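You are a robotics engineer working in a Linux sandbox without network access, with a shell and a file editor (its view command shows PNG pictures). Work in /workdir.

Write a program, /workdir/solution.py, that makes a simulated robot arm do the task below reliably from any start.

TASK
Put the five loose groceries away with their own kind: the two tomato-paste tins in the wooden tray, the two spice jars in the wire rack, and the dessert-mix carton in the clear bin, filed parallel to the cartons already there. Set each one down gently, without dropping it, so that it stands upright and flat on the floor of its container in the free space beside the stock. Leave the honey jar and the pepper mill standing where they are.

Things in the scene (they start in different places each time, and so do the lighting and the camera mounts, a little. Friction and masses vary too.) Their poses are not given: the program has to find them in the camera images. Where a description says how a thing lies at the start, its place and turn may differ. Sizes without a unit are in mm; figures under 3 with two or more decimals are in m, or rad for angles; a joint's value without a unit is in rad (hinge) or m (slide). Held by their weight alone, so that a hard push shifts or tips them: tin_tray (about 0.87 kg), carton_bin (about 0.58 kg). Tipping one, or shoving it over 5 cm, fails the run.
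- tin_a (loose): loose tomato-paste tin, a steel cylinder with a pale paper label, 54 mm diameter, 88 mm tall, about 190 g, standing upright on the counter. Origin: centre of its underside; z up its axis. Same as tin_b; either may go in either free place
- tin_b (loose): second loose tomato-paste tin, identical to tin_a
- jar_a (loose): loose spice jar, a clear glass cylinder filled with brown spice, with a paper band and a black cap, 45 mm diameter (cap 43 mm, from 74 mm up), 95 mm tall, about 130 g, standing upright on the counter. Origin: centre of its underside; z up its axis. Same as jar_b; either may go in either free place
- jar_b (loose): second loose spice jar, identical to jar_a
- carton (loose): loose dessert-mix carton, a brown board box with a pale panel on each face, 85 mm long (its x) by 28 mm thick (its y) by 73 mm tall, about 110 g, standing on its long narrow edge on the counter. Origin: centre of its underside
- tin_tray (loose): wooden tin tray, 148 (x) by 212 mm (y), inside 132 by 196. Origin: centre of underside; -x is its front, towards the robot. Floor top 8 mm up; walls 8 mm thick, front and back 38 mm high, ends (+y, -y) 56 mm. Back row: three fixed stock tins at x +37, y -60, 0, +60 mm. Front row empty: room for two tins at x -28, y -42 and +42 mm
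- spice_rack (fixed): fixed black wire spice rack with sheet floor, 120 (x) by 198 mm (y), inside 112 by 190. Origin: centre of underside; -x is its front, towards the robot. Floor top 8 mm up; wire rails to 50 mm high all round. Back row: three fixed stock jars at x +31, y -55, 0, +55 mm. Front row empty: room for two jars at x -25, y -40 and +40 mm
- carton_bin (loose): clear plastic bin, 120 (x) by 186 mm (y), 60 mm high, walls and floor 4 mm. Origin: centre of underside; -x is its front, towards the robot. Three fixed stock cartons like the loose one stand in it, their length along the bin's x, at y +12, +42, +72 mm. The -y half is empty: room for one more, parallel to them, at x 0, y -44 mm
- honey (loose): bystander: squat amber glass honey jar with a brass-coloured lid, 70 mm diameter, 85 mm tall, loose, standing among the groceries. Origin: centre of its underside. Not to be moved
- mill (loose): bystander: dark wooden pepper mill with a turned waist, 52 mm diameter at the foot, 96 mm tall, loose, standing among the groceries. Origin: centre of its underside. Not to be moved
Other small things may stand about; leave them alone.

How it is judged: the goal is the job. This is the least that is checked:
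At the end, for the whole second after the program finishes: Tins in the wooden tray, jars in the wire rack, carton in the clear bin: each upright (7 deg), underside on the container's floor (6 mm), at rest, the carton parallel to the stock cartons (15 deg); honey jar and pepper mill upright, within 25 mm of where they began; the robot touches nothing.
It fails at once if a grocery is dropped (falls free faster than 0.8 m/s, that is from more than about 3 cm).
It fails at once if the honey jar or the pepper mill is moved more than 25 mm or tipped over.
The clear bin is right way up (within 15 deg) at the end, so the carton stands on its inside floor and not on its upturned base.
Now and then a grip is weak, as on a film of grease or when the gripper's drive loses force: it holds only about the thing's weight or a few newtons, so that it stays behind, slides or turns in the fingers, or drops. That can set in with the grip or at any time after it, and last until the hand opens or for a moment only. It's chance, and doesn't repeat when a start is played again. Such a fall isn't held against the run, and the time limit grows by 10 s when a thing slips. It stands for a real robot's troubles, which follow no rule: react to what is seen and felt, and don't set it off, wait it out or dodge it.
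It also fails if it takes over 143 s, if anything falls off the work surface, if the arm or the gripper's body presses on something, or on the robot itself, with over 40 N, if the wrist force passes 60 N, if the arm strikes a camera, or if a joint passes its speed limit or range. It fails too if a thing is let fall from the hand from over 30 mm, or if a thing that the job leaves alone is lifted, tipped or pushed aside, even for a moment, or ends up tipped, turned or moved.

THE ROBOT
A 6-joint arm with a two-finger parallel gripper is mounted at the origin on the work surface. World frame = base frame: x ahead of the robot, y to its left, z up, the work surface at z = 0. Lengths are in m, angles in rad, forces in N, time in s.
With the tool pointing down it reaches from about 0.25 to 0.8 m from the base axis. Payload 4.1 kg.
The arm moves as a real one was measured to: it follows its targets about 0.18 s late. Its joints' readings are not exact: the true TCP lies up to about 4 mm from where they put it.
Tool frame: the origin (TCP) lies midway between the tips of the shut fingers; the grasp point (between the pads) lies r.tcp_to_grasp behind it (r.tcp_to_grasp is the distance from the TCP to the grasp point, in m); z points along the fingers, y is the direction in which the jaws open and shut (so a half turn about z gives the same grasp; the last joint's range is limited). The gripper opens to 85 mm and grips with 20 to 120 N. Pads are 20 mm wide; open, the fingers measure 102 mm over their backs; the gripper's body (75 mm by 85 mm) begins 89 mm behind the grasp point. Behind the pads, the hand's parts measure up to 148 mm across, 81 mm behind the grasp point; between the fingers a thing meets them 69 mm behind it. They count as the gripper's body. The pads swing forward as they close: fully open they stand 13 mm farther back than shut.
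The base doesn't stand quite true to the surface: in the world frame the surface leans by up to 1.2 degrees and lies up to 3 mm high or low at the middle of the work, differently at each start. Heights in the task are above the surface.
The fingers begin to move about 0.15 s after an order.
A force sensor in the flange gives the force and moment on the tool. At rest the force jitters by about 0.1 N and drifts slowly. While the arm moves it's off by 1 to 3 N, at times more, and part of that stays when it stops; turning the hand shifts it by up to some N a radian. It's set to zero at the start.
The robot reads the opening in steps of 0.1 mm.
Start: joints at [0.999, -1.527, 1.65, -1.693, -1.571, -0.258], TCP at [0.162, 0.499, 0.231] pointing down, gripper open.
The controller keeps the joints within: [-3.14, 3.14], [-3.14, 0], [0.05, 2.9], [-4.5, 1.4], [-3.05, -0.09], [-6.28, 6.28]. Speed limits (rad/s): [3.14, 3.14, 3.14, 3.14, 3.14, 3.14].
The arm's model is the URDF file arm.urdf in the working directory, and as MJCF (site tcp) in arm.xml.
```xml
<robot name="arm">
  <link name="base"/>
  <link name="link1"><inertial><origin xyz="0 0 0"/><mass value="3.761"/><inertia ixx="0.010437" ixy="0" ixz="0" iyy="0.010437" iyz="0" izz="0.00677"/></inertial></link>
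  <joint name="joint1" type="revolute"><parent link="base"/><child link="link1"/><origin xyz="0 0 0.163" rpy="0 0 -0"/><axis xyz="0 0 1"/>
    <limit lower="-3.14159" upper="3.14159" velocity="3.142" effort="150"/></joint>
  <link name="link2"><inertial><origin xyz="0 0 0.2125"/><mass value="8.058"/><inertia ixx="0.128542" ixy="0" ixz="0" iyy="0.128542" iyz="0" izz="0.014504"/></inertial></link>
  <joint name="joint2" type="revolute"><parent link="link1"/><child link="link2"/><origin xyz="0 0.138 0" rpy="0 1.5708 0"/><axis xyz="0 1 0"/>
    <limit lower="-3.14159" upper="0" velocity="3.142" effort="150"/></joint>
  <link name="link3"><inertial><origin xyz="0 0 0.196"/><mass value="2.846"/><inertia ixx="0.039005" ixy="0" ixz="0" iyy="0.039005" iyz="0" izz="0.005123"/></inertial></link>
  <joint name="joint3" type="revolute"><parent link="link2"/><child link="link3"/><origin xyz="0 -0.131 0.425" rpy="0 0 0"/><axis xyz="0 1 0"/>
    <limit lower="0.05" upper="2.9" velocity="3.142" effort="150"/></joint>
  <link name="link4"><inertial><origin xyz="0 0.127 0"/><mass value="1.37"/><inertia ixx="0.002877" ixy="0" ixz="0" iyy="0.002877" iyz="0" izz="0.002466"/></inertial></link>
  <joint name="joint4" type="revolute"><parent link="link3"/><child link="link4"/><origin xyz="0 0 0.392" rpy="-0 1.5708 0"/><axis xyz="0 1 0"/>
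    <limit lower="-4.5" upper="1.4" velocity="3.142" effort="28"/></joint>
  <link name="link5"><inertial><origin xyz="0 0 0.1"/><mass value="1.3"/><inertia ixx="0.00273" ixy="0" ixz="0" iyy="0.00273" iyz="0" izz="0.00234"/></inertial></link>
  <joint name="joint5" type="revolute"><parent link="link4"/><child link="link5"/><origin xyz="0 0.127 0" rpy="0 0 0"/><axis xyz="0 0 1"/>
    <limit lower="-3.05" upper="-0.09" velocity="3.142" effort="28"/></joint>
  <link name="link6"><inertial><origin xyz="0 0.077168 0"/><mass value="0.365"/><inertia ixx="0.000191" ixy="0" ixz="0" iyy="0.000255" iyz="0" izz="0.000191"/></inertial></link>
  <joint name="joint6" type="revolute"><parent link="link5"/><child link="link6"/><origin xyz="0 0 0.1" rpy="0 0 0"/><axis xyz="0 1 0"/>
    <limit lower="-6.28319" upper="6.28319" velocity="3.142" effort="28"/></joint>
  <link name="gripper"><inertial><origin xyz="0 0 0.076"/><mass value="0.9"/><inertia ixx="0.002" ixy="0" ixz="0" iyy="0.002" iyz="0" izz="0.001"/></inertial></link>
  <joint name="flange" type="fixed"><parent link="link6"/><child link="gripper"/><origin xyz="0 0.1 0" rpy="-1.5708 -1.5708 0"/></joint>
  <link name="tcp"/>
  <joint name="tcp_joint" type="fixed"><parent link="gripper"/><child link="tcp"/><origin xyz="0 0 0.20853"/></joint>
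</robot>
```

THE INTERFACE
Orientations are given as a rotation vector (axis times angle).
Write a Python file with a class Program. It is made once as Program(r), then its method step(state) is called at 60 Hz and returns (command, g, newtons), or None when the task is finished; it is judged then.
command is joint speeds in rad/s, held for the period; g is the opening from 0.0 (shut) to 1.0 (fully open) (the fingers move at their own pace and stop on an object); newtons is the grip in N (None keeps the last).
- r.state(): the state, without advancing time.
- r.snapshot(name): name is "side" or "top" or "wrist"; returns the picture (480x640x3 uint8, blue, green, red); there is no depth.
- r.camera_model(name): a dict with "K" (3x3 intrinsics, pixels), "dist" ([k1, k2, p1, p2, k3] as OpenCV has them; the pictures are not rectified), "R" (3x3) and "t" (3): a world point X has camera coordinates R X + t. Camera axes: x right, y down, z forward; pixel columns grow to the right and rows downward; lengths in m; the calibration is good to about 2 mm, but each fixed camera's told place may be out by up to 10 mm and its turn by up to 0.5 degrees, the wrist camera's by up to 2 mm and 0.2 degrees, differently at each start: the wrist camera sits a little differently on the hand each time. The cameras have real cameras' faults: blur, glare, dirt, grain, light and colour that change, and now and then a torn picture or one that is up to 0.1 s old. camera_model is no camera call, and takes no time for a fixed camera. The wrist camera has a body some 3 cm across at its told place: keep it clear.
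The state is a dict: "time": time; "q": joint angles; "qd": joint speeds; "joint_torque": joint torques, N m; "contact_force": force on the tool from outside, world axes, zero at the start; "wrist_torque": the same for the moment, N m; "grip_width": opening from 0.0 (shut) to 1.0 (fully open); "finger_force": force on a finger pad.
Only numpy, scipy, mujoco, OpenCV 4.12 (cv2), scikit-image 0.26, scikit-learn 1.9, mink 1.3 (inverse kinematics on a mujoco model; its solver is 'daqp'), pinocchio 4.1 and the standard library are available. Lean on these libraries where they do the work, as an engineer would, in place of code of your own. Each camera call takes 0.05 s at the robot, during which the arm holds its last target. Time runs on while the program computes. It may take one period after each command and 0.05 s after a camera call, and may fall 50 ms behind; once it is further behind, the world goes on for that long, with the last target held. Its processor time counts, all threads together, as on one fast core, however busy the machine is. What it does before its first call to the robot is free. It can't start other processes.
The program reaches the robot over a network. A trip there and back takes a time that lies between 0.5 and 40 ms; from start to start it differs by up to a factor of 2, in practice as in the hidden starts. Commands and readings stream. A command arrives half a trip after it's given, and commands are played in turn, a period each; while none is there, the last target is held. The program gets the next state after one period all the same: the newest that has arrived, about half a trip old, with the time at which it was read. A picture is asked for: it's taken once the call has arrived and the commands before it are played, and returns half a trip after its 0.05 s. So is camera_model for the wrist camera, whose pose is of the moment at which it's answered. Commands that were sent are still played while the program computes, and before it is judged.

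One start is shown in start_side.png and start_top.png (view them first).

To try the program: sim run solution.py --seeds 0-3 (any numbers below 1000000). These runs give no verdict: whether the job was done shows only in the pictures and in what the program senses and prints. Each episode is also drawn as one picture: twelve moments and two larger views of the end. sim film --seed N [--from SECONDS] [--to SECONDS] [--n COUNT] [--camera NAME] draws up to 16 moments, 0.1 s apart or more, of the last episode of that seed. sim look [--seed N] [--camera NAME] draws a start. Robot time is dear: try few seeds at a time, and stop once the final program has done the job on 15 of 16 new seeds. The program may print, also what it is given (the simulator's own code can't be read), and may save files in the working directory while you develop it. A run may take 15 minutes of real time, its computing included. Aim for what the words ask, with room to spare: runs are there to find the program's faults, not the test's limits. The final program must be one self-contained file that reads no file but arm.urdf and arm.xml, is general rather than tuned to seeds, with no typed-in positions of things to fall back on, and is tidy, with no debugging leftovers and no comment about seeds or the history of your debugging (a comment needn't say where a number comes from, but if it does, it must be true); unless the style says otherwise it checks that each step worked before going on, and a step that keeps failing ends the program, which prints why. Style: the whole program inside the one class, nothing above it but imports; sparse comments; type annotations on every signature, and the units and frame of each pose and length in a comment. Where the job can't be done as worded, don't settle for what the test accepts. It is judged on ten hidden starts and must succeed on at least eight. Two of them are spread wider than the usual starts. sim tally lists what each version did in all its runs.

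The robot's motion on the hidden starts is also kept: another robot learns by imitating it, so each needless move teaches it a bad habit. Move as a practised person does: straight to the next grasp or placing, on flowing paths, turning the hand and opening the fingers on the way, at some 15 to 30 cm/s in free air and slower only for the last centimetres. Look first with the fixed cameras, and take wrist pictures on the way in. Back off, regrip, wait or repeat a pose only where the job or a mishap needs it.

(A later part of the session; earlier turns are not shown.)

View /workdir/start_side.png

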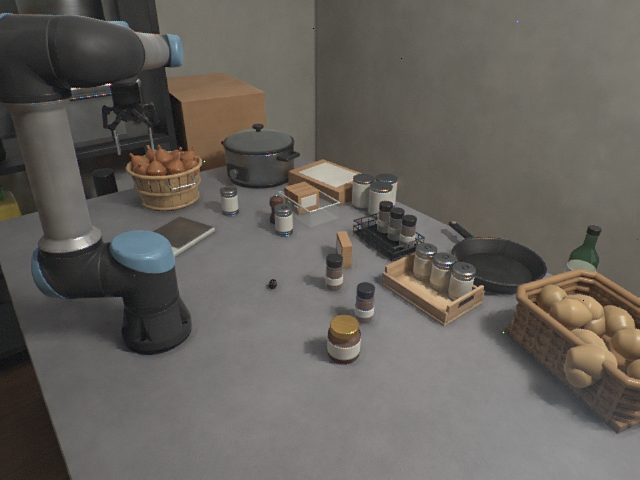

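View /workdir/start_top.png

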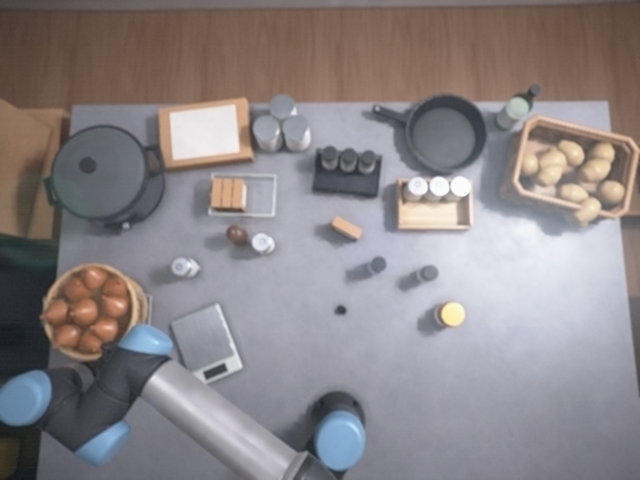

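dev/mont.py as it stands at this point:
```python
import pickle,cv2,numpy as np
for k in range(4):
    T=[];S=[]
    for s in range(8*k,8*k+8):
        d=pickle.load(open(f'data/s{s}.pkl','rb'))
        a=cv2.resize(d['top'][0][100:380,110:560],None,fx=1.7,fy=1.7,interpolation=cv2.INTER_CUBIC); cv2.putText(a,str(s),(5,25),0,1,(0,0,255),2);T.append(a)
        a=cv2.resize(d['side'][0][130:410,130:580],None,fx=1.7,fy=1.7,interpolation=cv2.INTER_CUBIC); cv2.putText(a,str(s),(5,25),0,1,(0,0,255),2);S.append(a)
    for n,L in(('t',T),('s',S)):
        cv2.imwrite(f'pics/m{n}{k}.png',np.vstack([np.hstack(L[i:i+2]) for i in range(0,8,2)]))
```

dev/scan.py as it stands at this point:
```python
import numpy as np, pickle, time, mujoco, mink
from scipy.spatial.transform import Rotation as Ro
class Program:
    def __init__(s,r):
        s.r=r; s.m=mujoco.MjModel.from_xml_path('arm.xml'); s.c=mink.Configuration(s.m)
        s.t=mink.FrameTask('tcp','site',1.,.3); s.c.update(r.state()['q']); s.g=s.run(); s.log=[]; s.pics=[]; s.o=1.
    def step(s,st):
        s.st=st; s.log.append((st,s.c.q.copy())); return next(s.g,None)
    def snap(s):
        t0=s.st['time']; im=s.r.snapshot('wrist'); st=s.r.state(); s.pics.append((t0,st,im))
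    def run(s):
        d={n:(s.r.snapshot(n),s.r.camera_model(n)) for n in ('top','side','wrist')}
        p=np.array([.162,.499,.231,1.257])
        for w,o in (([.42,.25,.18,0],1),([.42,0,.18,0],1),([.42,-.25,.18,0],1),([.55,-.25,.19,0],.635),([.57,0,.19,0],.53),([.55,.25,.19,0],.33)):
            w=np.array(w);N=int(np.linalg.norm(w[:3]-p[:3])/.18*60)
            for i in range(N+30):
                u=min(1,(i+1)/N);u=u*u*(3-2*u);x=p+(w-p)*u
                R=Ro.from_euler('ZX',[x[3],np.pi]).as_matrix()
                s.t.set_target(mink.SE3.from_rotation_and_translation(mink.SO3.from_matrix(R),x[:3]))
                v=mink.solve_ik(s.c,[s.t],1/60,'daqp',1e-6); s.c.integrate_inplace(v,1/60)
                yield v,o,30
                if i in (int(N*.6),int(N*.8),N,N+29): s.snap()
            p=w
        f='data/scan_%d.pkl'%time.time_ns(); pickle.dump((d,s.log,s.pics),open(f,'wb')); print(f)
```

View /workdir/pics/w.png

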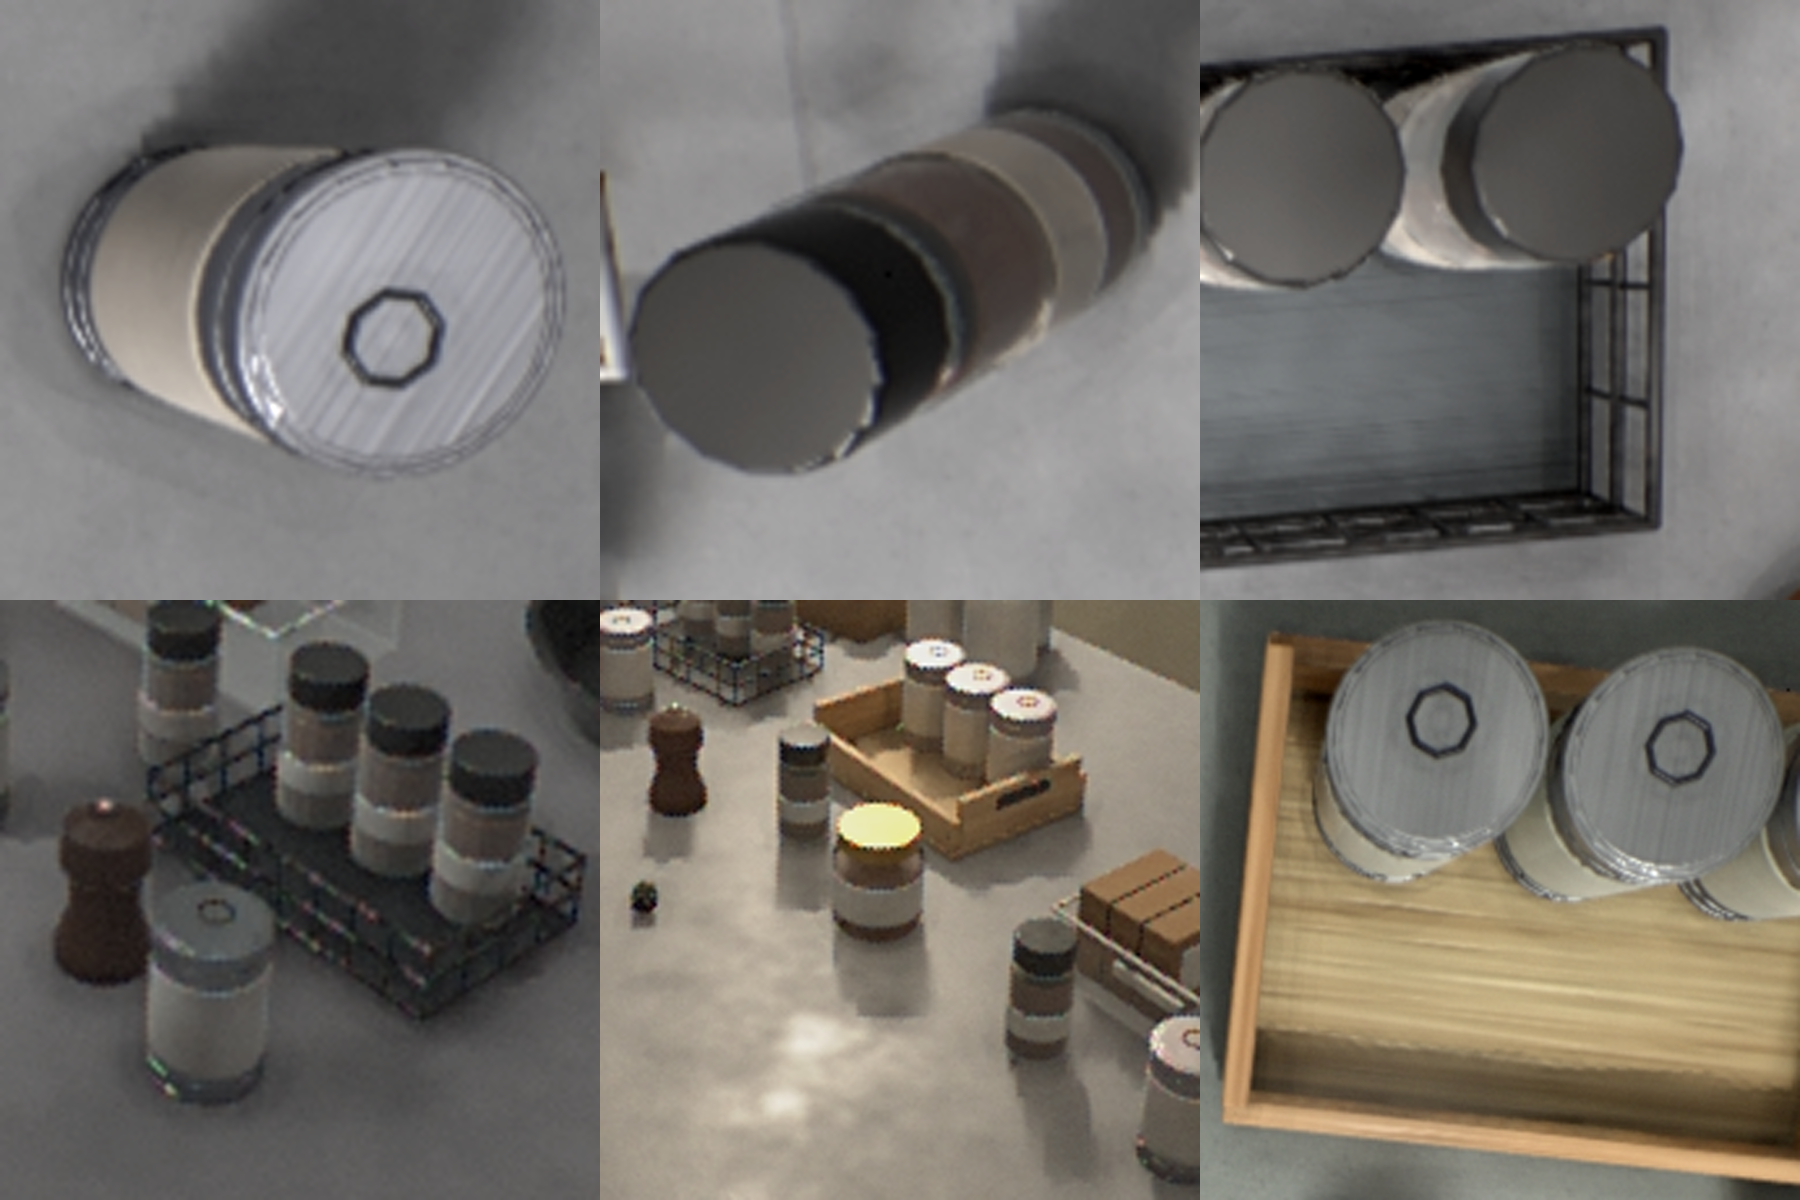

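```bash
cd /workdir; cat > dev/a_head.py <<'E'
from __future__ import annotations

from collections import deque
from collections.abc import Generator, Sequence
from itertools import permutations, product
from types import SimpleNamespace

import cv2
import mink
import mujoco
import numpy as np
from scipy.spatial.transform import Rotation


class Program:
    """Puts the loose groceries away: finds them with the fixed cameras, fits their outlines in
    wrist pictures on the way in, and sets each one down by feel.

    Lengths are in m, angles in rad, forces in N and times in s, unless a comment says otherwise.
    A pose is a 4x4 transform into the world (base) frame, and points are in that frame, unless a
    comment names another. A thing's own frame is at the centre of its underside, z up.
    """

    class Thing(SimpleNamespace):
        """kind; pose (world frame, m); exact (seen from the wrist); stowed."""

    class View(SimpleNamespace):
        """image (log intensity); K (pixels); dist; pose of the camera (world frame, m)."""

    class Failure(Exception):
        """A step that cannot be completed."""

    HOME = {"tin": "tray", "jar": "rack", "carton": "bin"}
    COUNT = {"tray": 1, "rack": 1, "bin": 1, "honey": 1, "mill": 1, "carton": 1, "tin": 2, "jar": 2}
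    # Extent along x, y, z of the thing's own frame, m.
    SIZE = {"tin": (0.054, 0.054, 0.088), "jar": (0.045, 0.045, 0.095), "carton": (0.085, 0.028, 0.073),
            "honey": (0.070, 0.070, 0.085), "mill": (0.052, 0.052, 0.096), "tray": (0.148, 0.212, 0.096),
            "rack": (0.120, 0.198, 0.103), "bin": (0.120, 0.186, 0.077)}
    # Free places on the container's floor, container frame, m.
    SLOTS = {"tray": ((-0.028, 0.042, 0.008), (-0.028, -0.042, 0.008)),
             "rack": ((-0.024, 0.040, 0.008), (-0.024, -0.040, 0.008)),
             "bin": ((0.0, -0.044, 0.004),)}
    # Ranges of log brightness and of log red/blue, both relative to the counter.
    COLOURS = {"wood": (-0.8, 2.0, 0.3, 3.0), "brass": (-0.3, 2.0, 0.6, 4.0), "walnut": (-4.0, -0.4, 0.25, 3.0),
               "black": (-4.0, -0.3, -0.4, 0.15), "steel": (-0.1, 2.0, -0.3, 0.15),
               "paper": (0.05, 2.0, -0.1, 0.3), "spice": (-0.6, 0.0, 0.1, 0.5)}
    DIRECTIONS = 8  # edge directions that are told apart
    SEARCH = (0.20, 0.80, -0.52, 0.52)  # x and y range within reach ahead of the arm, world frame, m
    CELL = 0.003  # search grid step, m
E
cat > dev/c_vision.py <<'E'

    # ---- Geometry

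    @staticmethod
    def pose(position: Sequence[float], yaw: float = 0.0, pitch: float = 0.0, roll: float = 0.0) -> np.ndarray:
        pose = np.eye(4)
        pose[:3, :3] = Rotation.from_euler("ZYX", [yaw, pitch, roll]).as_matrix()
        pose[:3, 3] = position
        return pose

    @staticmethod
    def apply(pose: np.ndarray, points: np.ndarray | Sequence[float]) -> np.ndarray:
        return np.asarray(points) @ pose[:3, :3].T + pose[:3, 3]

    @staticmethod
    def heading(pose: np.ndarray) -> float:
        return float(np.arctan2(-pose[0, 1], pose[1, 1]))

    @staticmethod
    def wrap(angle: float, period: float = 2 * np.pi) -> float:
        return (angle + period / 2) % period - period / 2

    def middle(self, thing: Thing) -> np.ndarray:
        return self.apply(thing.pose, (0, 0, self.SIZE[thing.kind][2] / 2))

    def build_models(self) -> dict[str, SimpleNamespace]:
        # A part is (round, x, y, half x, half y, bottom, top, colour), thing's frame, mm.
        def turned(*bands: tuple) -> list[tuple]:
            return [(1, 0, 0, radius, radius, low, high, colour) for radius, low, high, colour in bands]

        def stock(parts: list[tuple], x: float, ys: Sequence[float], z: float) -> list[tuple]:
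            return [(p[0], x, y, p[3], p[4], p[5] + z, p[6] + z, p[7]) for y in ys for p in parts]

        tin = turned((27, 0, 12, "steel"), (27, 12, 72, "paper"), (27, 72, 88, "steel"))
        jar = turned((22.5, 0, 18, "spice"), (22.5, 18, 40, "paper"), (22.5, 40, 74, "spice"), (21.5, 74, 95, "black"))
        carton = [(0, 0, 0, 42.5, 14, 0, 73, "wood")]
        tray = [(0, 0, 0, 66, 98, 0, 8, "wood")]
        for side in (-1, 1):
            tray += [(0, 70 * side, 0, 4, 106, 0, 38, "wood"), (0, 0, 102 * side, 74, 4, 0, 56, "wood")]
        parts = {"tin": tin, "jar": jar, "carton": carton,
                 "honey": turned((35, 0, 14, "walnut"), (35, 14, 46, "paper"), (35, 46, 66, "wood"), (31, 70, 85, "brass")),
                 "mill": turned((26, 0, 30, "walnut"), (19, 30, 62, "walnut"), (23, 62, 84, "walnut")),
                 "tray": tray + stock(tin, 37, (-60, 0, 60), 8),
                 "rack": [(0, 0, 0, 59, 98, 4, 8, "black"), (0, 0, 0, 60, 99, 49, 49, None)] + stock(jar, 31, (-55, 0, 55), 8),
                 "bin": [(0, 0, 0, 60, 93, 60, 60, None), (0, 0, 0, 56, 89, 60, 60, None)] + stock(carton, 0, (12, 42, 72), 4)}
        return {kind: self.sample_parts(own, 9.0 if kind in self.SLOTS else 4.5) for kind, own in parts.items()}

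    def sample_parts(self, parts: list[tuple], spacing: float) -> SimpleNamespace:
        """Turns parts (mm) into solids, edge points and coloured surface spots (thing's frame, m)."""
        edges, tangents, spots, colours, flanks = [], [], [], [], []

        def shares(length: float, gap: float) -> np.ndarray:
            count = max(1, round(length / gap))
            return (np.arange(count) + 0.5) / count

        for is_round, x, y, hx, hy, low, high, colour in parts:
            centre, half = np.array([x, y, (low + high) / 2]), np.array([hx, hy, (high - low) / 2])
            if is_round:
                for angle, z in product(2 * np.pi * shares(2 * np.pi * hx, spacing), (high,) if low > 8 else (low, high)):
                    edges.append((x + hx * np.cos(angle), y + hx * np.sin(angle), z))
                    tangents.append((-np.sin(angle), np.cos(angle), 0))
                flanks += [(x, y, low + s * (high - low), hx) for s in shares(high - low, spacing)]
                rings = [(hx, low + s * (high - low)) for s in shares(high - low, 2.5 * spacing)]
                for radius, z in rings + [(0.7 * hx, high), (0.4 * hx, high)]:
                    spots += [(x + radius * np.cos(a), y + radius * np.sin(a), z)
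                              for a in 2 * np.pi * shares(2 * np.pi * radius, 2.5 * spacing)]
            else:
                for axis, unit in enumerate(np.eye(3)):
                    for a, b, s in product((-1, 1), (-1, 1), shares(2 * half[axis], spacing) if half[axis] else ()):
                        edges.append(centre + half * np.roll([2 * s - 1, a, b], axis))
                        tangents.append(unit)
                    across = [2 * shares(2 * half[(axis + k) % 3], 3 * spacing) - 1 for k in (1, 2)]
                    if colour:
                        spots += [centre + half * np.roll(at, axis) for at in product((-1, 1), *across)]
            if colour:
                colours += [self.DIRECTIONS + list(self.COLOURS).index(colour)] * (len(spots) - len(colours))
        edges, unique = np.unique(np.round(edges, 2), axis=0, return_index=True)
        return SimpleNamespace(solids=np.array([p[:7] for p in parts if p[7]]) / 1000,
                               bulk=np.array([p[:7] for p in parts]) / 1000,
                               edges=edges / 1000, tangents=np.array(tangents)[unique], flanks=np.array(flanks) / 1000,
                               spots=np.array(spots) / 1000, colours=np.array(colours))

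    @staticmethod
    def hidden(points: np.ndarray, eye: np.ndarray, solids: np.ndarray, grow: float) -> np.ndarray:
        """Which points the solids, grown by a margin, hide from the eye (all in one frame, m)."""
        centre = np.c_[solids[:, 1:3], solids[:, 5:7].mean(1)]
        half = (np.c_[solids[:, 3:5], (solids[:, 6] - solids[:, 5]) / 2] + grow).T[:, :, None]
        start = points.T[:, None] - centre.T[:, :, None]
        ray = (eye - points + 1e-9).T[:, None]
        near = np.maximum((-start / ray - half / abs(ray)).max(0), 0)
        far = np.minimum((-start / ray + half / abs(ray)).min(0), 1)
        closest = np.clip(-(start[:2] * ray[:2]).sum(0) / (ray[:2] ** 2).sum(0), near, far)
        inside = ((start[:2] + closest * ray[:2]) ** 2).sum(0) < half[0] ** 2
        return ((near < far) & (inside | (solids[:, :1] == 0))).any(0)

    def outline(self, kind: str, eye: np.ndarray) -> tuple[np.ndarray, np.ndarray]:
        """Edge points and tangents that show from the eye (thing's frame, m)."""
        model = self.models[kind]
        points, tangents = model.edges, model.tangents
        if len(model.flanks):
            axis, radius = model.flanks[:, :3], model.flanks[:, 3]
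            to_eye = (eye - axis)[:, :2]
            spread = np.arccos(radius / np.maximum(np.linalg.norm(to_eye, axis=1), radius))
            for side in (-1, 1):
                angle = np.arctan2(to_eye[:, 1], to_eye[:, 0]) + side * spread
                points = np.r_[points, axis + radius[:, None] * np.c_[np.cos(angle), np.sin(angle), 0 * angle]]
                tangents = np.r_[tangents, np.tile([0, 0, 1], (len(axis), 1))]
        shown = ~self.hidden(points, eye, model.solids, -0.0003)
        return points[shown], tangents[shown]

    # ---- Vision

    def make_view(self, image: np.ndarray, camera: dict, pose: np.ndarray | None = None) -> View:
        if pose is None:
            pose = np.linalg.inv(np.r_[np.c_[camera["R"], camera["t"]], [[0, 0, 0, 1]]])
        smooth = cv2.GaussianBlur(image.astype(np.float32), (5, 5), 0.7)
        return self.View(image=cv2.log(smooth + 12), K=np.array(camera["K"]), dist=np.array(camera["dist"]),
                         pose=pose, blockers=[])

    @staticmethod
    def project(view: View, points: np.ndarray) -> np.ndarray:
        """World points (m) to pixels; spares the Jacobian that makes cv2.projectPoints slow."""
        local = (points - view.pose[:3, 3]) @ view.pose[:3, :3]
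        x, y = np.clip(local[:, :2].T / np.maximum(local[:, 2], 0.01), -1.0, 1.0)
        k1, k2, p1, p2, k3 = view.dist
        r2 = x * x + y * y
        scale = 1 + r2 * (k1 + r2 * (k2 + r2 * k3)) + 2 * (p1 * y + p2 * x)
        return np.stack([x * scale + p2 * r2, y * scale + p1 * r2], 1) * view.K.diagonal()[:2] + view.K[:2, 2]

    def project_edges(self, view: View, pose: np.ndarray, points: np.ndarray,
                      tangents: np.ndarray) -> tuple[np.ndarray, np.ndarray]:
        pixels = self.project(view, self.apply(pose, points))
        along = self.project(view, self.apply(pose, points + 1e-4 * tangents)) - pixels
        return pixels, along[:, ::-1] * (1, -1) / (np.linalg.norm(along, axis=1, keepdims=True) + 1e-12)

    def unblocked(self, view: View, points: np.ndarray) -> np.ndarray:
        pixels = self.project(view, points)
        clear = ((pixels > 4) & (pixels < np.array(view.image.shape[1::-1]) - 5)).all(1)
        for pose, solids in view.blockers:
            inverse = np.linalg.inv(pose)
            clear &= ~self.hidden(self.apply(inverse, points), self.apply(inverse, view.pose[:3, 3]), solids, 0.001)
        return clear

    def add_cues(self, view: View, shrink: int = 1) -> View:
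        """Adds one map (0 to 1) for each edge direction and each colour."""
        image = cv2.resize(view.image, None, fx=1 / shrink, fy=1 / shrink, interpolation=cv2.INTER_AREA)
        dx, dy = cv2.Scharr(image, -1, 1, 0, scale=1 / 32), cv2.Scharr(image, -1, 0, 1, scale=1 / 32)
        mean = np.full((1, 3), 1 / 3)
        xx, xy, yy = (cv2.transform(a * b, mean) for a, b in ((dx, dx), (dx, dy), (dy, dy)))
        energy = xx + yy + 1e-9
        strength = energy / (energy + 0.02 ** 2 + 4 * float(np.median(energy[::4, ::4])))
        cosine, sine = (xx - yy) / (2 * energy), xy / energy
        cues = [strength * np.square(np.square(0.5 + cosine * np.cos(a) + sine * np.sin(a)))
                for a in np.linspace(0, 2 * np.pi, self.DIRECTIONS, endpoint=False, dtype=np.float32)]
        light, warmth = cv2.transform(image, mean), cv2.blur(image[..., 2] - image[..., 0], (3, 3))
        coarse = cv2.resize(light * 44, (80, 60), interpolation=cv2.INTER_AREA).astype(np.uint8)
        light = light - cv2.resize(cv2.medianBlur(coarse, 19).astype(np.float32) / 44, light.shape[::-1])
        counter = self.grid[::4, ::4].reshape(-1, 3)
        column, row = (self.project(view, counter[self.unblocked(view, counter)]) // shrink).astype(int).T
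        warmth -= np.median(warmth[row, column] if len(row) > 100 else warmth)
        for dark, bright, cool, warm in self.COLOURS.values():
            miss = np.square(light - np.clip(light, dark, bright)) + 3 * np.square(warmth - np.clip(warmth, cool, warm))
            cues.append(np.exp(-15 * np.minimum(miss, 1)))
        view.cues, view.shrink = np.array(cues), shrink
        return view

    def template(self, view: View, kind: str, pose: np.ndarray,
                 eye: np.ndarray) -> tuple[np.ndarray, np.ndarray, np.ndarray]:
        """World points (m) at which the thing should show, with the cue and the weight of each."""
        model, eye = self.models[kind], self.apply(np.linalg.inv(pose), eye)
        points, tangents = self.outline(kind, eye)
        normals = self.project_edges(view, pose, points, tangents)[1]
        directions = np.rint(np.arctan2(normals[:, 1], normals[:, 0]) / np.pi * self.DIRECTIONS) % self.DIRECTIONS
        shown = ~self.hidden(model.spots, eye, model.solids, -0.0003)
        points = self.apply(pose, np.r_[points, model.spots[shown]])
        clear = self.unblocked(view, points)
        cues = np.r_[directions.astype(int), model.colours[shown]][clear]
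        is_edge = cues < self.DIRECTIONS
        return points[clear], cues, np.where(is_edge, 0.65 / max(is_edge.sum(), 20), 0.35 / max((~is_edge).sum(), 5))

    def search(self, view: View, kind: str, turns: Sequence[np.ndarray], count: int) -> list[np.ndarray]:
        """The likeliest poses on the counter in a view from above, trying each pose of turns about the origin."""
        planes, maps, pad, (rows, columns) = {}, {}, 60, self.grid.shape[:2]
        below = view.pose[:3, 3] * (1, 1, 0)
        scores = np.zeros((len(turns), rows, columns), np.float32)
        for score, turn in zip(scores, turns):
            points, cues, weights = self.template(view, kind, self.pose(below) @ turn, below + (0, 0, 0.5))
            cells = np.rint((points - below) / (self.CELL, self.CELL, 0.008)).astype(int) + (pad, pad, 0)
            for (i, j, level), cue, weight in zip(cells.tolist(), cues.tolist(), weights.tolist()):
                if level not in planes:
                    pixels = self.project(view, self.grid.reshape(-1, 3) + (0, 0, 0.008 * level))
                    planes[level] = ((pixels + 0.5) / view.shrink - 0.5).astype(np.float32).reshape(rows, columns, 2)
                if (level, cue) not in maps:
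                    maps[level, cue] = np.pad(cv2.remap(view.cues[cue], planes[level], None, cv2.INTER_LINEAR), pad)
                cv2.scaleAdd(maps[level, cue][i:i + rows, j:j + columns], weight, score, score)
        best = scores.max(0)
        return [self.pose(self.grid[i, j]) @ turns[scores[:, i, j].argmax()]
                for i, j in peak_local_max(best, 8, threshold_rel=0.4, num_peaks=count, exclude_border=False)]

    def slide(self, view: View, kind: str, pose: np.ndarray, reach: float) -> tuple[float, np.ndarray]:
        """Best match within a reach (m) across the line of sight: its score and shift (world frame, m)."""
        points, cues, weights = self.template(view, kind, pose, view.pose[:3, 3])
        if len(points) < 10:
            return 0.0, np.zeros(3)
        pixel = view.shrink * (points.mean(0) - view.pose[:3, 3]) @ view.pose[:3, 2] / view.K[0, 0]
        span = int(np.ceil(reach / pixel))
        steps = np.arange(-span, span + 1)
        column, row = np.rint((self.project(view, points) + 0.5) / view.shrink - 0.5).astype(int).T
        row = np.clip(row[:, None] + steps, 0, view.cues.shape[1] - 1)
        column = np.clip(column[:, None] + steps, 0, view.cues.shape[2] - 1)
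        score = np.tensordot(weights, view.cues[cues[:, None, None], row[:, :, None], column[:, None]], 1)
        i, j = np.unravel_index(score.argmax(), score.shape)
        return float(score[i, j]), view.pose[:3, :2] @ (steps[j], steps[i]) * pixel

    def fit(self, view: View, kind: str, pose: np.ndarray, spread: Sequence[float],
            reaches: Sequence[int] = (6, 4, 3, 2)) -> tuple[np.ndarray, float]:
        """Fits the outline to the picture's edges; returns the pose and the share of the outline found.

        spread: how far the pose may be out along (m) and about (rad) the world axes; reaches: pixels.
        """
        moved, spread, support = np.zeros(6), np.array(spread), 0.0
        points, tangents = self.outline(kind, self.apply(np.linalg.inv(pose), view.pose[:3, 3]))
        clear = self.unblocked(view, self.apply(pose, points))
        points, tangents = points[clear], tangents[clear]
        if len(points) < 15:
            return pose, support
        for reach in reaches:
            pixels, normals = self.project_edges(view, pose, points, tangents)
            steps = np.arange(-reach - 1, reach + 1.01, 0.25)
            lines = (pixels[:, None] + steps[:, None] * normals[:, None]).astype(np.float32)
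            aside = (normals[:, None, ::-1] * (1, -1)).astype(np.float32)
            profile = sum(cv2.remap(view.image, lines + k * aside, None, cv2.INTER_CUBIC, borderMode=cv2.BORDER_REPLICATE)
                          for k in (-1.5, 0, 1.5)) / 3
            slope, steps = np.linalg.norm(profile[:, 6:] - profile[:, :-6], axis=2), steps[4:-4]
            peaks = slope[:, 1:-1] * ((slope[:, 1:-1] >= slope[:, 2:]) & (slope[:, 1:-1] >= slope[:, :-2]))
            choice = (peaks / (peaks + 0.25) * np.exp(-0.5 * (steps / reach) ** 2)).argmax(1)
            offset, contrast = steps[choice], peaks[np.arange(len(peaks)), choice]
            world = self.apply(pose, points)
            pivot = world.mean(0)
            shift = np.stack([((self.project(view, world + 1e-5 * e) - pixels) * normals).sum(1) / 1e-5 for e in np.eye(3)], 1)
            jacobian, step = np.c_[shift, np.cross(world - pivot, shift)] * spread, np.zeros(6)
            for width in (reach, reach / 2, 1.0, 0.7):
                weight = np.minimum(contrast / 0.15, 1) / (1 + ((offset - jacobian @ step) / width) ** 2)
                step = np.linalg.solve((jacobian.T * weight) @ jacobian + np.eye(6), (jacobian.T * weight) @ offset - moved)
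            support = float(np.mean((abs(offset - jacobian @ step) < 1.2) & (contrast > 0.06)))
            moved += step
            change = np.eye(4)
            change[:3, :3] = Rotation.from_rotvec((step * spread)[3:]).as_matrix()
            change[:3, 3] = pivot + (step * spread)[:3] - change[:3, :3] @ pivot
            pose = change @ pose
        return pose, support

    def gap(self, points: np.ndarray, thing: Thing) -> float:
        """Least level distance (m) from world points to those parts of a thing that reach their height."""
        local = self.apply(np.linalg.inv(thing.pose), np.atleast_2d(points))[:, None]
        bulk = self.models[thing.kind].bulk
        offset = abs(local[..., :2] - bulk[:, 1:3])
        to_round = np.linalg.norm(offset, axis=2) - bulk[:, 3]
        to_box = np.linalg.norm(np.maximum(offset - bulk[:, 3:5], 0), axis=2)
        above = np.maximum(np.maximum(local[..., 2] - bulk[:, 6], -local[..., 2]), 0)
        return float(np.hypot(np.maximum(np.where(bulk[:, 0] > 0, to_round, to_box), 0), above).min())

    def survey(self, top: View, side: View) -> list[Thing]:
        """Proposes places from the top view and keeps those that the side view bears out best."""
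        found = []
        for kinds, reach in ((list(self.SLOTS), 0.035), ([k for k in self.COUNT if k not in self.SLOTS], 0.009)):
            options = []
            for kind in kinds:
                yaws = range(-32, 33, 4) if kind in self.SLOTS else range(-90, 90, 9) if kind == "carton" else [0]
                turns = [self.pose((0, 0, 0), yaw) for yaw in np.radians(yaws)]
                for pose in self.search(top, kind, turns, 3 if kind in self.SLOTS else 20):
                    if any(self.gap(pose[:3, 3], other) < 0.012 for other in found):
                        continue
                    score, shift = self.slide(side, kind, pose, reach)
                    score += self.slide(top, kind, pose, self.CELL)[0]
                    options.append(self.Thing(kind=kind, pose=pose, score=score / 2, shift=shift, exact=False, stowed=False))
            for thing in sorted(options, key=lambda t: -t.score):
                room = min(self.SIZE[thing.kind]) / 2 - 0.006
                if (sum(t.kind == thing.kind for t in found) < self.COUNT[thing.kind] and thing.score > 0.3
                        and all(self.gap(thing.pose[:3, 3], other) > room for other in found)):
                    thing.pose = self.fit(top, thing.kind, thing.pose, (0.003, 0.003, 0, 0, 0, 0.05), (2, 2))[0]
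                    found.append(thing)
            missing = [k for k in kinds if sum(t.kind == k for t in found) < self.COUNT[k]]
            if missing:
                raise self.Failure(f"the fixed cameras do not show: {', '.join(missing)}")
            side.pose[:3, 3] -= np.median([t.shift for t in found], axis=0)
            self.options = options #DEV
        return found
E
sed -i 's/^from scipy.spatial.transform import Rotation/&\nfrom skimage.feature import peak_local_max/' dev/a_head.py
cat > dev/off.py <<'E'
import os; os.environ['OPENBLAS_NUM_THREADS']='1'
import pickle,time,sys
exec(open('dev/a_head.py').read()+open('dev/c_vision.py').read())
cv2.setNumThreads(1); np.set_printoptions(precision=4,suppress=True,linewidth=200)
P=Program(); P.models=P.build_models()
x0,x1,y0,y1=P.SEARCH;P.grid=np.stack(np.meshgrid(np.arange(x0,x1,P.CELL),np.arange(y0,y1,P.CELL),0.,indexing='ij'),-1)[:,:,0]
def draw(im,v,kind,pose,k=1,col=(0,0,255)):
    p,t=P.outline(kind,P.apply(np.linalg.inv(pose),v.pose[:3,3]));p=P.apply(pose,p);p=p[P.unblocked(v,p)]
    for u in P.project(v,p): cv2.circle(im,tuple(np.rint((u+.5)*k-.5).astype(int).tolist()),1 if k>1.5 else 0,col,-1)
E
cat > dev/t1.py <<'E'
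exec(open('dev/off.py').read())
L=[]
for s in range(32):
    d=pickle.load(open(f'data/s{s}.pkl','rb'));t=time.process_time()
    top,side=[P.add_cues(P.make_view(d[n][0],d[n+'_m'])) for n in('top','side')]
    try: F=P.survey(top,side)
    except P.Failure as e: print(s,e);continue
    t=time.process_time()-t
    ru={k:max([o.score for o in P.options if o.kind==k and all(P.gap(o.pose[:3,3],f)>min(P.SIZE[k])/2-.006 for f in F)]+[0]) for k in('tin','jar','carton','mill','honey')}
    conf=min((f.score-o.score,f.kind,o.kind) for f in F[3:] for o in P.options if o.kind!=f.kind and np.linalg.norm(o.pose[:3,3]-f.pose[:3,3])<.03)
    print(s,'%.2fs'%t,' '.join('%s %.2f/%.2f'%(k,min(f.score for f in F if f.kind==k),ru.get(k,0)) for k in P.COUNT),'%.2f %s %s'%conf)
    im=d['top'][0].copy()
    for f in F:
        draw(im,top,f.kind,f.pose);u=P.project(top,f.pose[None,:3,3])[0].astype(int);cv2.putText(im,f.kind,(u[0]-10,u[1]+24),0,.4,(0,255,0))
    L.append(im[120:350,120:550])
while len(L)%4:L.append(L[0]*0)
cv2.imwrite('pics/w.png',np.vstack([np.hstack(L[i:i+4]) for i in range(0,len(L),4)]))
E
python3 dev/t1.py
```

View /workdir/pics/w.png

```text
0 2.48s tray 0.63/0.00 rack 0.68/0.00 bin 0.58/0.00 honey 0.66/0.33 mill 0.48/0.38 carton 0.61/0.50 tin 0.66/0.55 jar 0.62/0.43 0.02 mill jar
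1 2.11s tray 0.61/0.00 rack 0.67/0.00 bin 0.59/0.00 honey 0.56/0.39 mill 0.58/0.34 carton 0.63/0.60 tin 0.65/0.62 jar 0.61/0.42 -0.03 mill jar
2 2.42s tray 0.60/0.00 rack 0.65/0.00 bin 0.58/0.00 honey 0.57/0.33 mill 0.54/0.33 carton 0.61/0.48 tin 0.56/0.50 jar 0.57/0.55 0.03 mill jar
3 2.30s tray 0.63/0.00 rack 0.58/0.00 bin 0.61/0.00 honey 0.54/0.31 mill 0.61/0.40 carton 0.65/0.43 tin 0.62/0.50 jar 0.62/0.54 0.01 mill jar
4 2.05s tray 0.57/0.00 rack 0.66/0.00 bin 0.57/0.00 honey 0.59/0.32 mill 0.60/0.26 carton 0.65/0.51 tin 0.54/0.49 jar 0.55/0.42 0.16 mill jar
5 2.31s tray 0.62/0.00 rack 0.66/0.00 bin 0.62/0.00 honey 0.66/0.28 mill 0.59/0.37 carton 0.57/0.51 tin 0.56/0.54 jar 0.62/0.44 0.05 mill jar
6 2.05s tray 0.55/0.00 rack 0.69/0.00 bin 0.57/0.00 honey 0.55/0.30 mill 0.56/0.30 carton 0.53/0.52 tin 0.58/0.48 jar 0.60/0.44 0.06 mill jar
7 2.40s tray 0.68/0.00 rack 0.60/0.00 bin 0.63/0.00 honey 0.57/0.31 mill 0.61/0.32 carton 0.59/0.56 tin 0.53/0.52 jar 0.63/0.48 0.07 tin jar
8 2.13s tray 0.64/0.00 rack 0.71/0.00 bin 0.55/0.00 honey 0.55/0.30 mill 0.68/0.27 carton 0.57/0.48 tin 0.67/0.57 jar 0.63/0.44 0.12 mill jar
9 the fixed cameras do not show: mill
10 2.21s tray 0.63/0.00 rack 0.69/0.00 bin 0.58/0.00 honey 0.66/0.33 mill 0.55/0.35 carton 0.63/0.49 tin 0.60/0.56 jar 0.56/0.52 -0.01 mill jar
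11 2.13s tray 0.53/0.00 rack 0.68/0.00 bin 0.53/0.00 honey 0.51/0.32 mill 0.47/0.28 carton 0.59/0.49 tin 0.55/0.49 jar 0.56/0.46 0.08 jar tin
12 2.45s tray 0.65/0.00 rack 0.64/0.00 bin 0.58/0.00 honey 0.62/0.00 mill 0.59/0.38 carton 0.65/0.50 tin 0.60/0.44 jar 0.66/0.46 0.06 mill jar
13 2.14s tray 0.62/0.00 rack 0.67/0.00 bin 0.56/0.00 honey 0.55/0.28 mill 0.38/0.37 carton 0.56/0.49 tin 0.63/0.49 jar 0.61/0.60 0.01 jar mill
14 2.12s tray 0.66/0.00 rack 0.59/0.00 bin 0.57/0.00 honey 0.62/0.00 mill 0.32/0.31 carton 0.60/0.47 tin 0.55/0.51 jar 0.62/0.59 0.09 jar mill
15 2.10s tray 0.63/0.00 rack 0.66/0.00 bin 0.61/0.00 honey 0.57/0.00 mill 0.61/0.32 carton 0.67/0.43 tin 0.64/0.48 jar 0.51/0.47 0.09 honey tin
16 1.97s tray 0.57/0.00 rack 0.62/0.00 bin 0.58/0.00 honey 0.56/0.28 mill 0.63/0.35 carton 0.61/0.49 tin 0.59/0.55 jar 0.55/0.46 0.10 mill jar
17 2.30s tray 0.59/0.00 rack 0.67/0.00 bin 0.59/0.00 honey 0.57/0.30 mill 0.57/0.39 carton 0.58/0.53 tin 0.55/0.46 jar 0.59/0.42 -0.00 mill jar
18 2.15s tray 0.61/0.00 rack 0.66/0.00 bin 0.57/0.00 honey 0.59/0.28 mill 0.55/0.29 carton 0.57/0.47 tin 0.47/0.46 jar 0.59/0.45 -0.00 mill jar
19 2.27s tray 0.64/0.00 rack 0.63/0.00 bin 0.61/0.00 honey 0.66/0.00 mill 0.55/0.30 carton 0.64/0.51 tin 0.61/0.50 jar 0.65/0.49 0.01 mill jar
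20 2.16s tray 0.64/0.00 rack 0.71/0.00 bin 0.57/0.00 honey 0.63/0.00 mill 0.62/0.33 carton 0.63/0.49 tin 0.63/0.63 jar 0.61/0.47 0.02 mill jar
21 2.07s tray 0.52/0.00 rack 0.55/0.00 bin 0.54/0.00 honey 0.58/0.27 mill 0.32/0.31 carton 0.52/0.50 tin 0.60/0.43 jar 0.59/0.48 0.01 jar mill
22 2.36s tray 0.64/0.00 rack 0.62/0.00 bin 0.62/0.00 honey 0.57/0.30 mill 0.56/0.35 carton 0.64/0.52 tin 0.73/0.48 jar 0.61/0.44 0.06 mill jar
23 2.17s tray 0.66/0.00 rack 0.56/0.00 bin 0.60/0.00 honey 0.58/0.00 mill 0.59/0.40 carton 0.62/0.48 tin 0.57/0.45 jar 0.60/0.47 0.08 mill jar
24 2.16s tray 0.63/0.00 rack 0.66/0.00 bin 0.65/0.00 honey 0.62/0.34 mill 0.61/0.41 carton 0.72/0.51 tin 0.63/0.47 jar 0.61/0.61 0.08 mill jar
25 2.29s tray 0.59/0.00 rack 0.59/0.00 bin 0.55/0.00 honey 0.57/0.00 mill 0.59/0.35 carton 0.65/0.51 tin 0.54/0.46 jar 0.55/0.44 0.11 mill jar
26 2.25s tray 0.68/0.00 rack 0.63/0.00 bin 0.64/0.00 honey 0.61/0.29 mill 0.56/0.31 carton 0.72/0.49 tin 0.57/0.51 jar 0.62/0.52 -0.02 mill jar
27 2.35s tray 0.67/0.00 rack 0.63/0.00 bin 0.58/0.00 honey 0.59/0.29 mill 0.43/0.34 carton 0.58/0.52 tin 0.69/0.50 jar 0.60/0.50 -0.03 mill jar
28 2.05s tray 0.62/0.00 rack 0.65/0.00 bin 0.63/0.00 honey 0.59/0.31 mill 0.40/0.38 carton 0.75/0.51 tin 0.62/0.46 jar 0.61/0.56 -0.15 mill jar
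29 2.18s tray 0.63/0.00 rack 0.66/0.00 bin 0.61/0.00 honey 0.57/0.35 mill 0.47/0.35 carton 0.55/0.54 tin 0.68/0.49 jar 0.66/0.51 -0.05 mill jar
30 2.30s tray 0.62/0.00 rack 0.66/0.00 bin 0.59/0.00 honey 0.60/0.00 mill 0.64/0.38 carton 0.57/0.48 tin 0.65/0.53 jar 0.66/0.54 0.10 mill jar
31 2.20s tray 0.60/0.00 rack 0.67/0.00 bin 0.59/0.00 honey 0.57/0.27 mill 0.59/0.32 carton 0.54/0.50 tin 0.64/0.46 jar 0.62/0.45 0.04 mill jar
```

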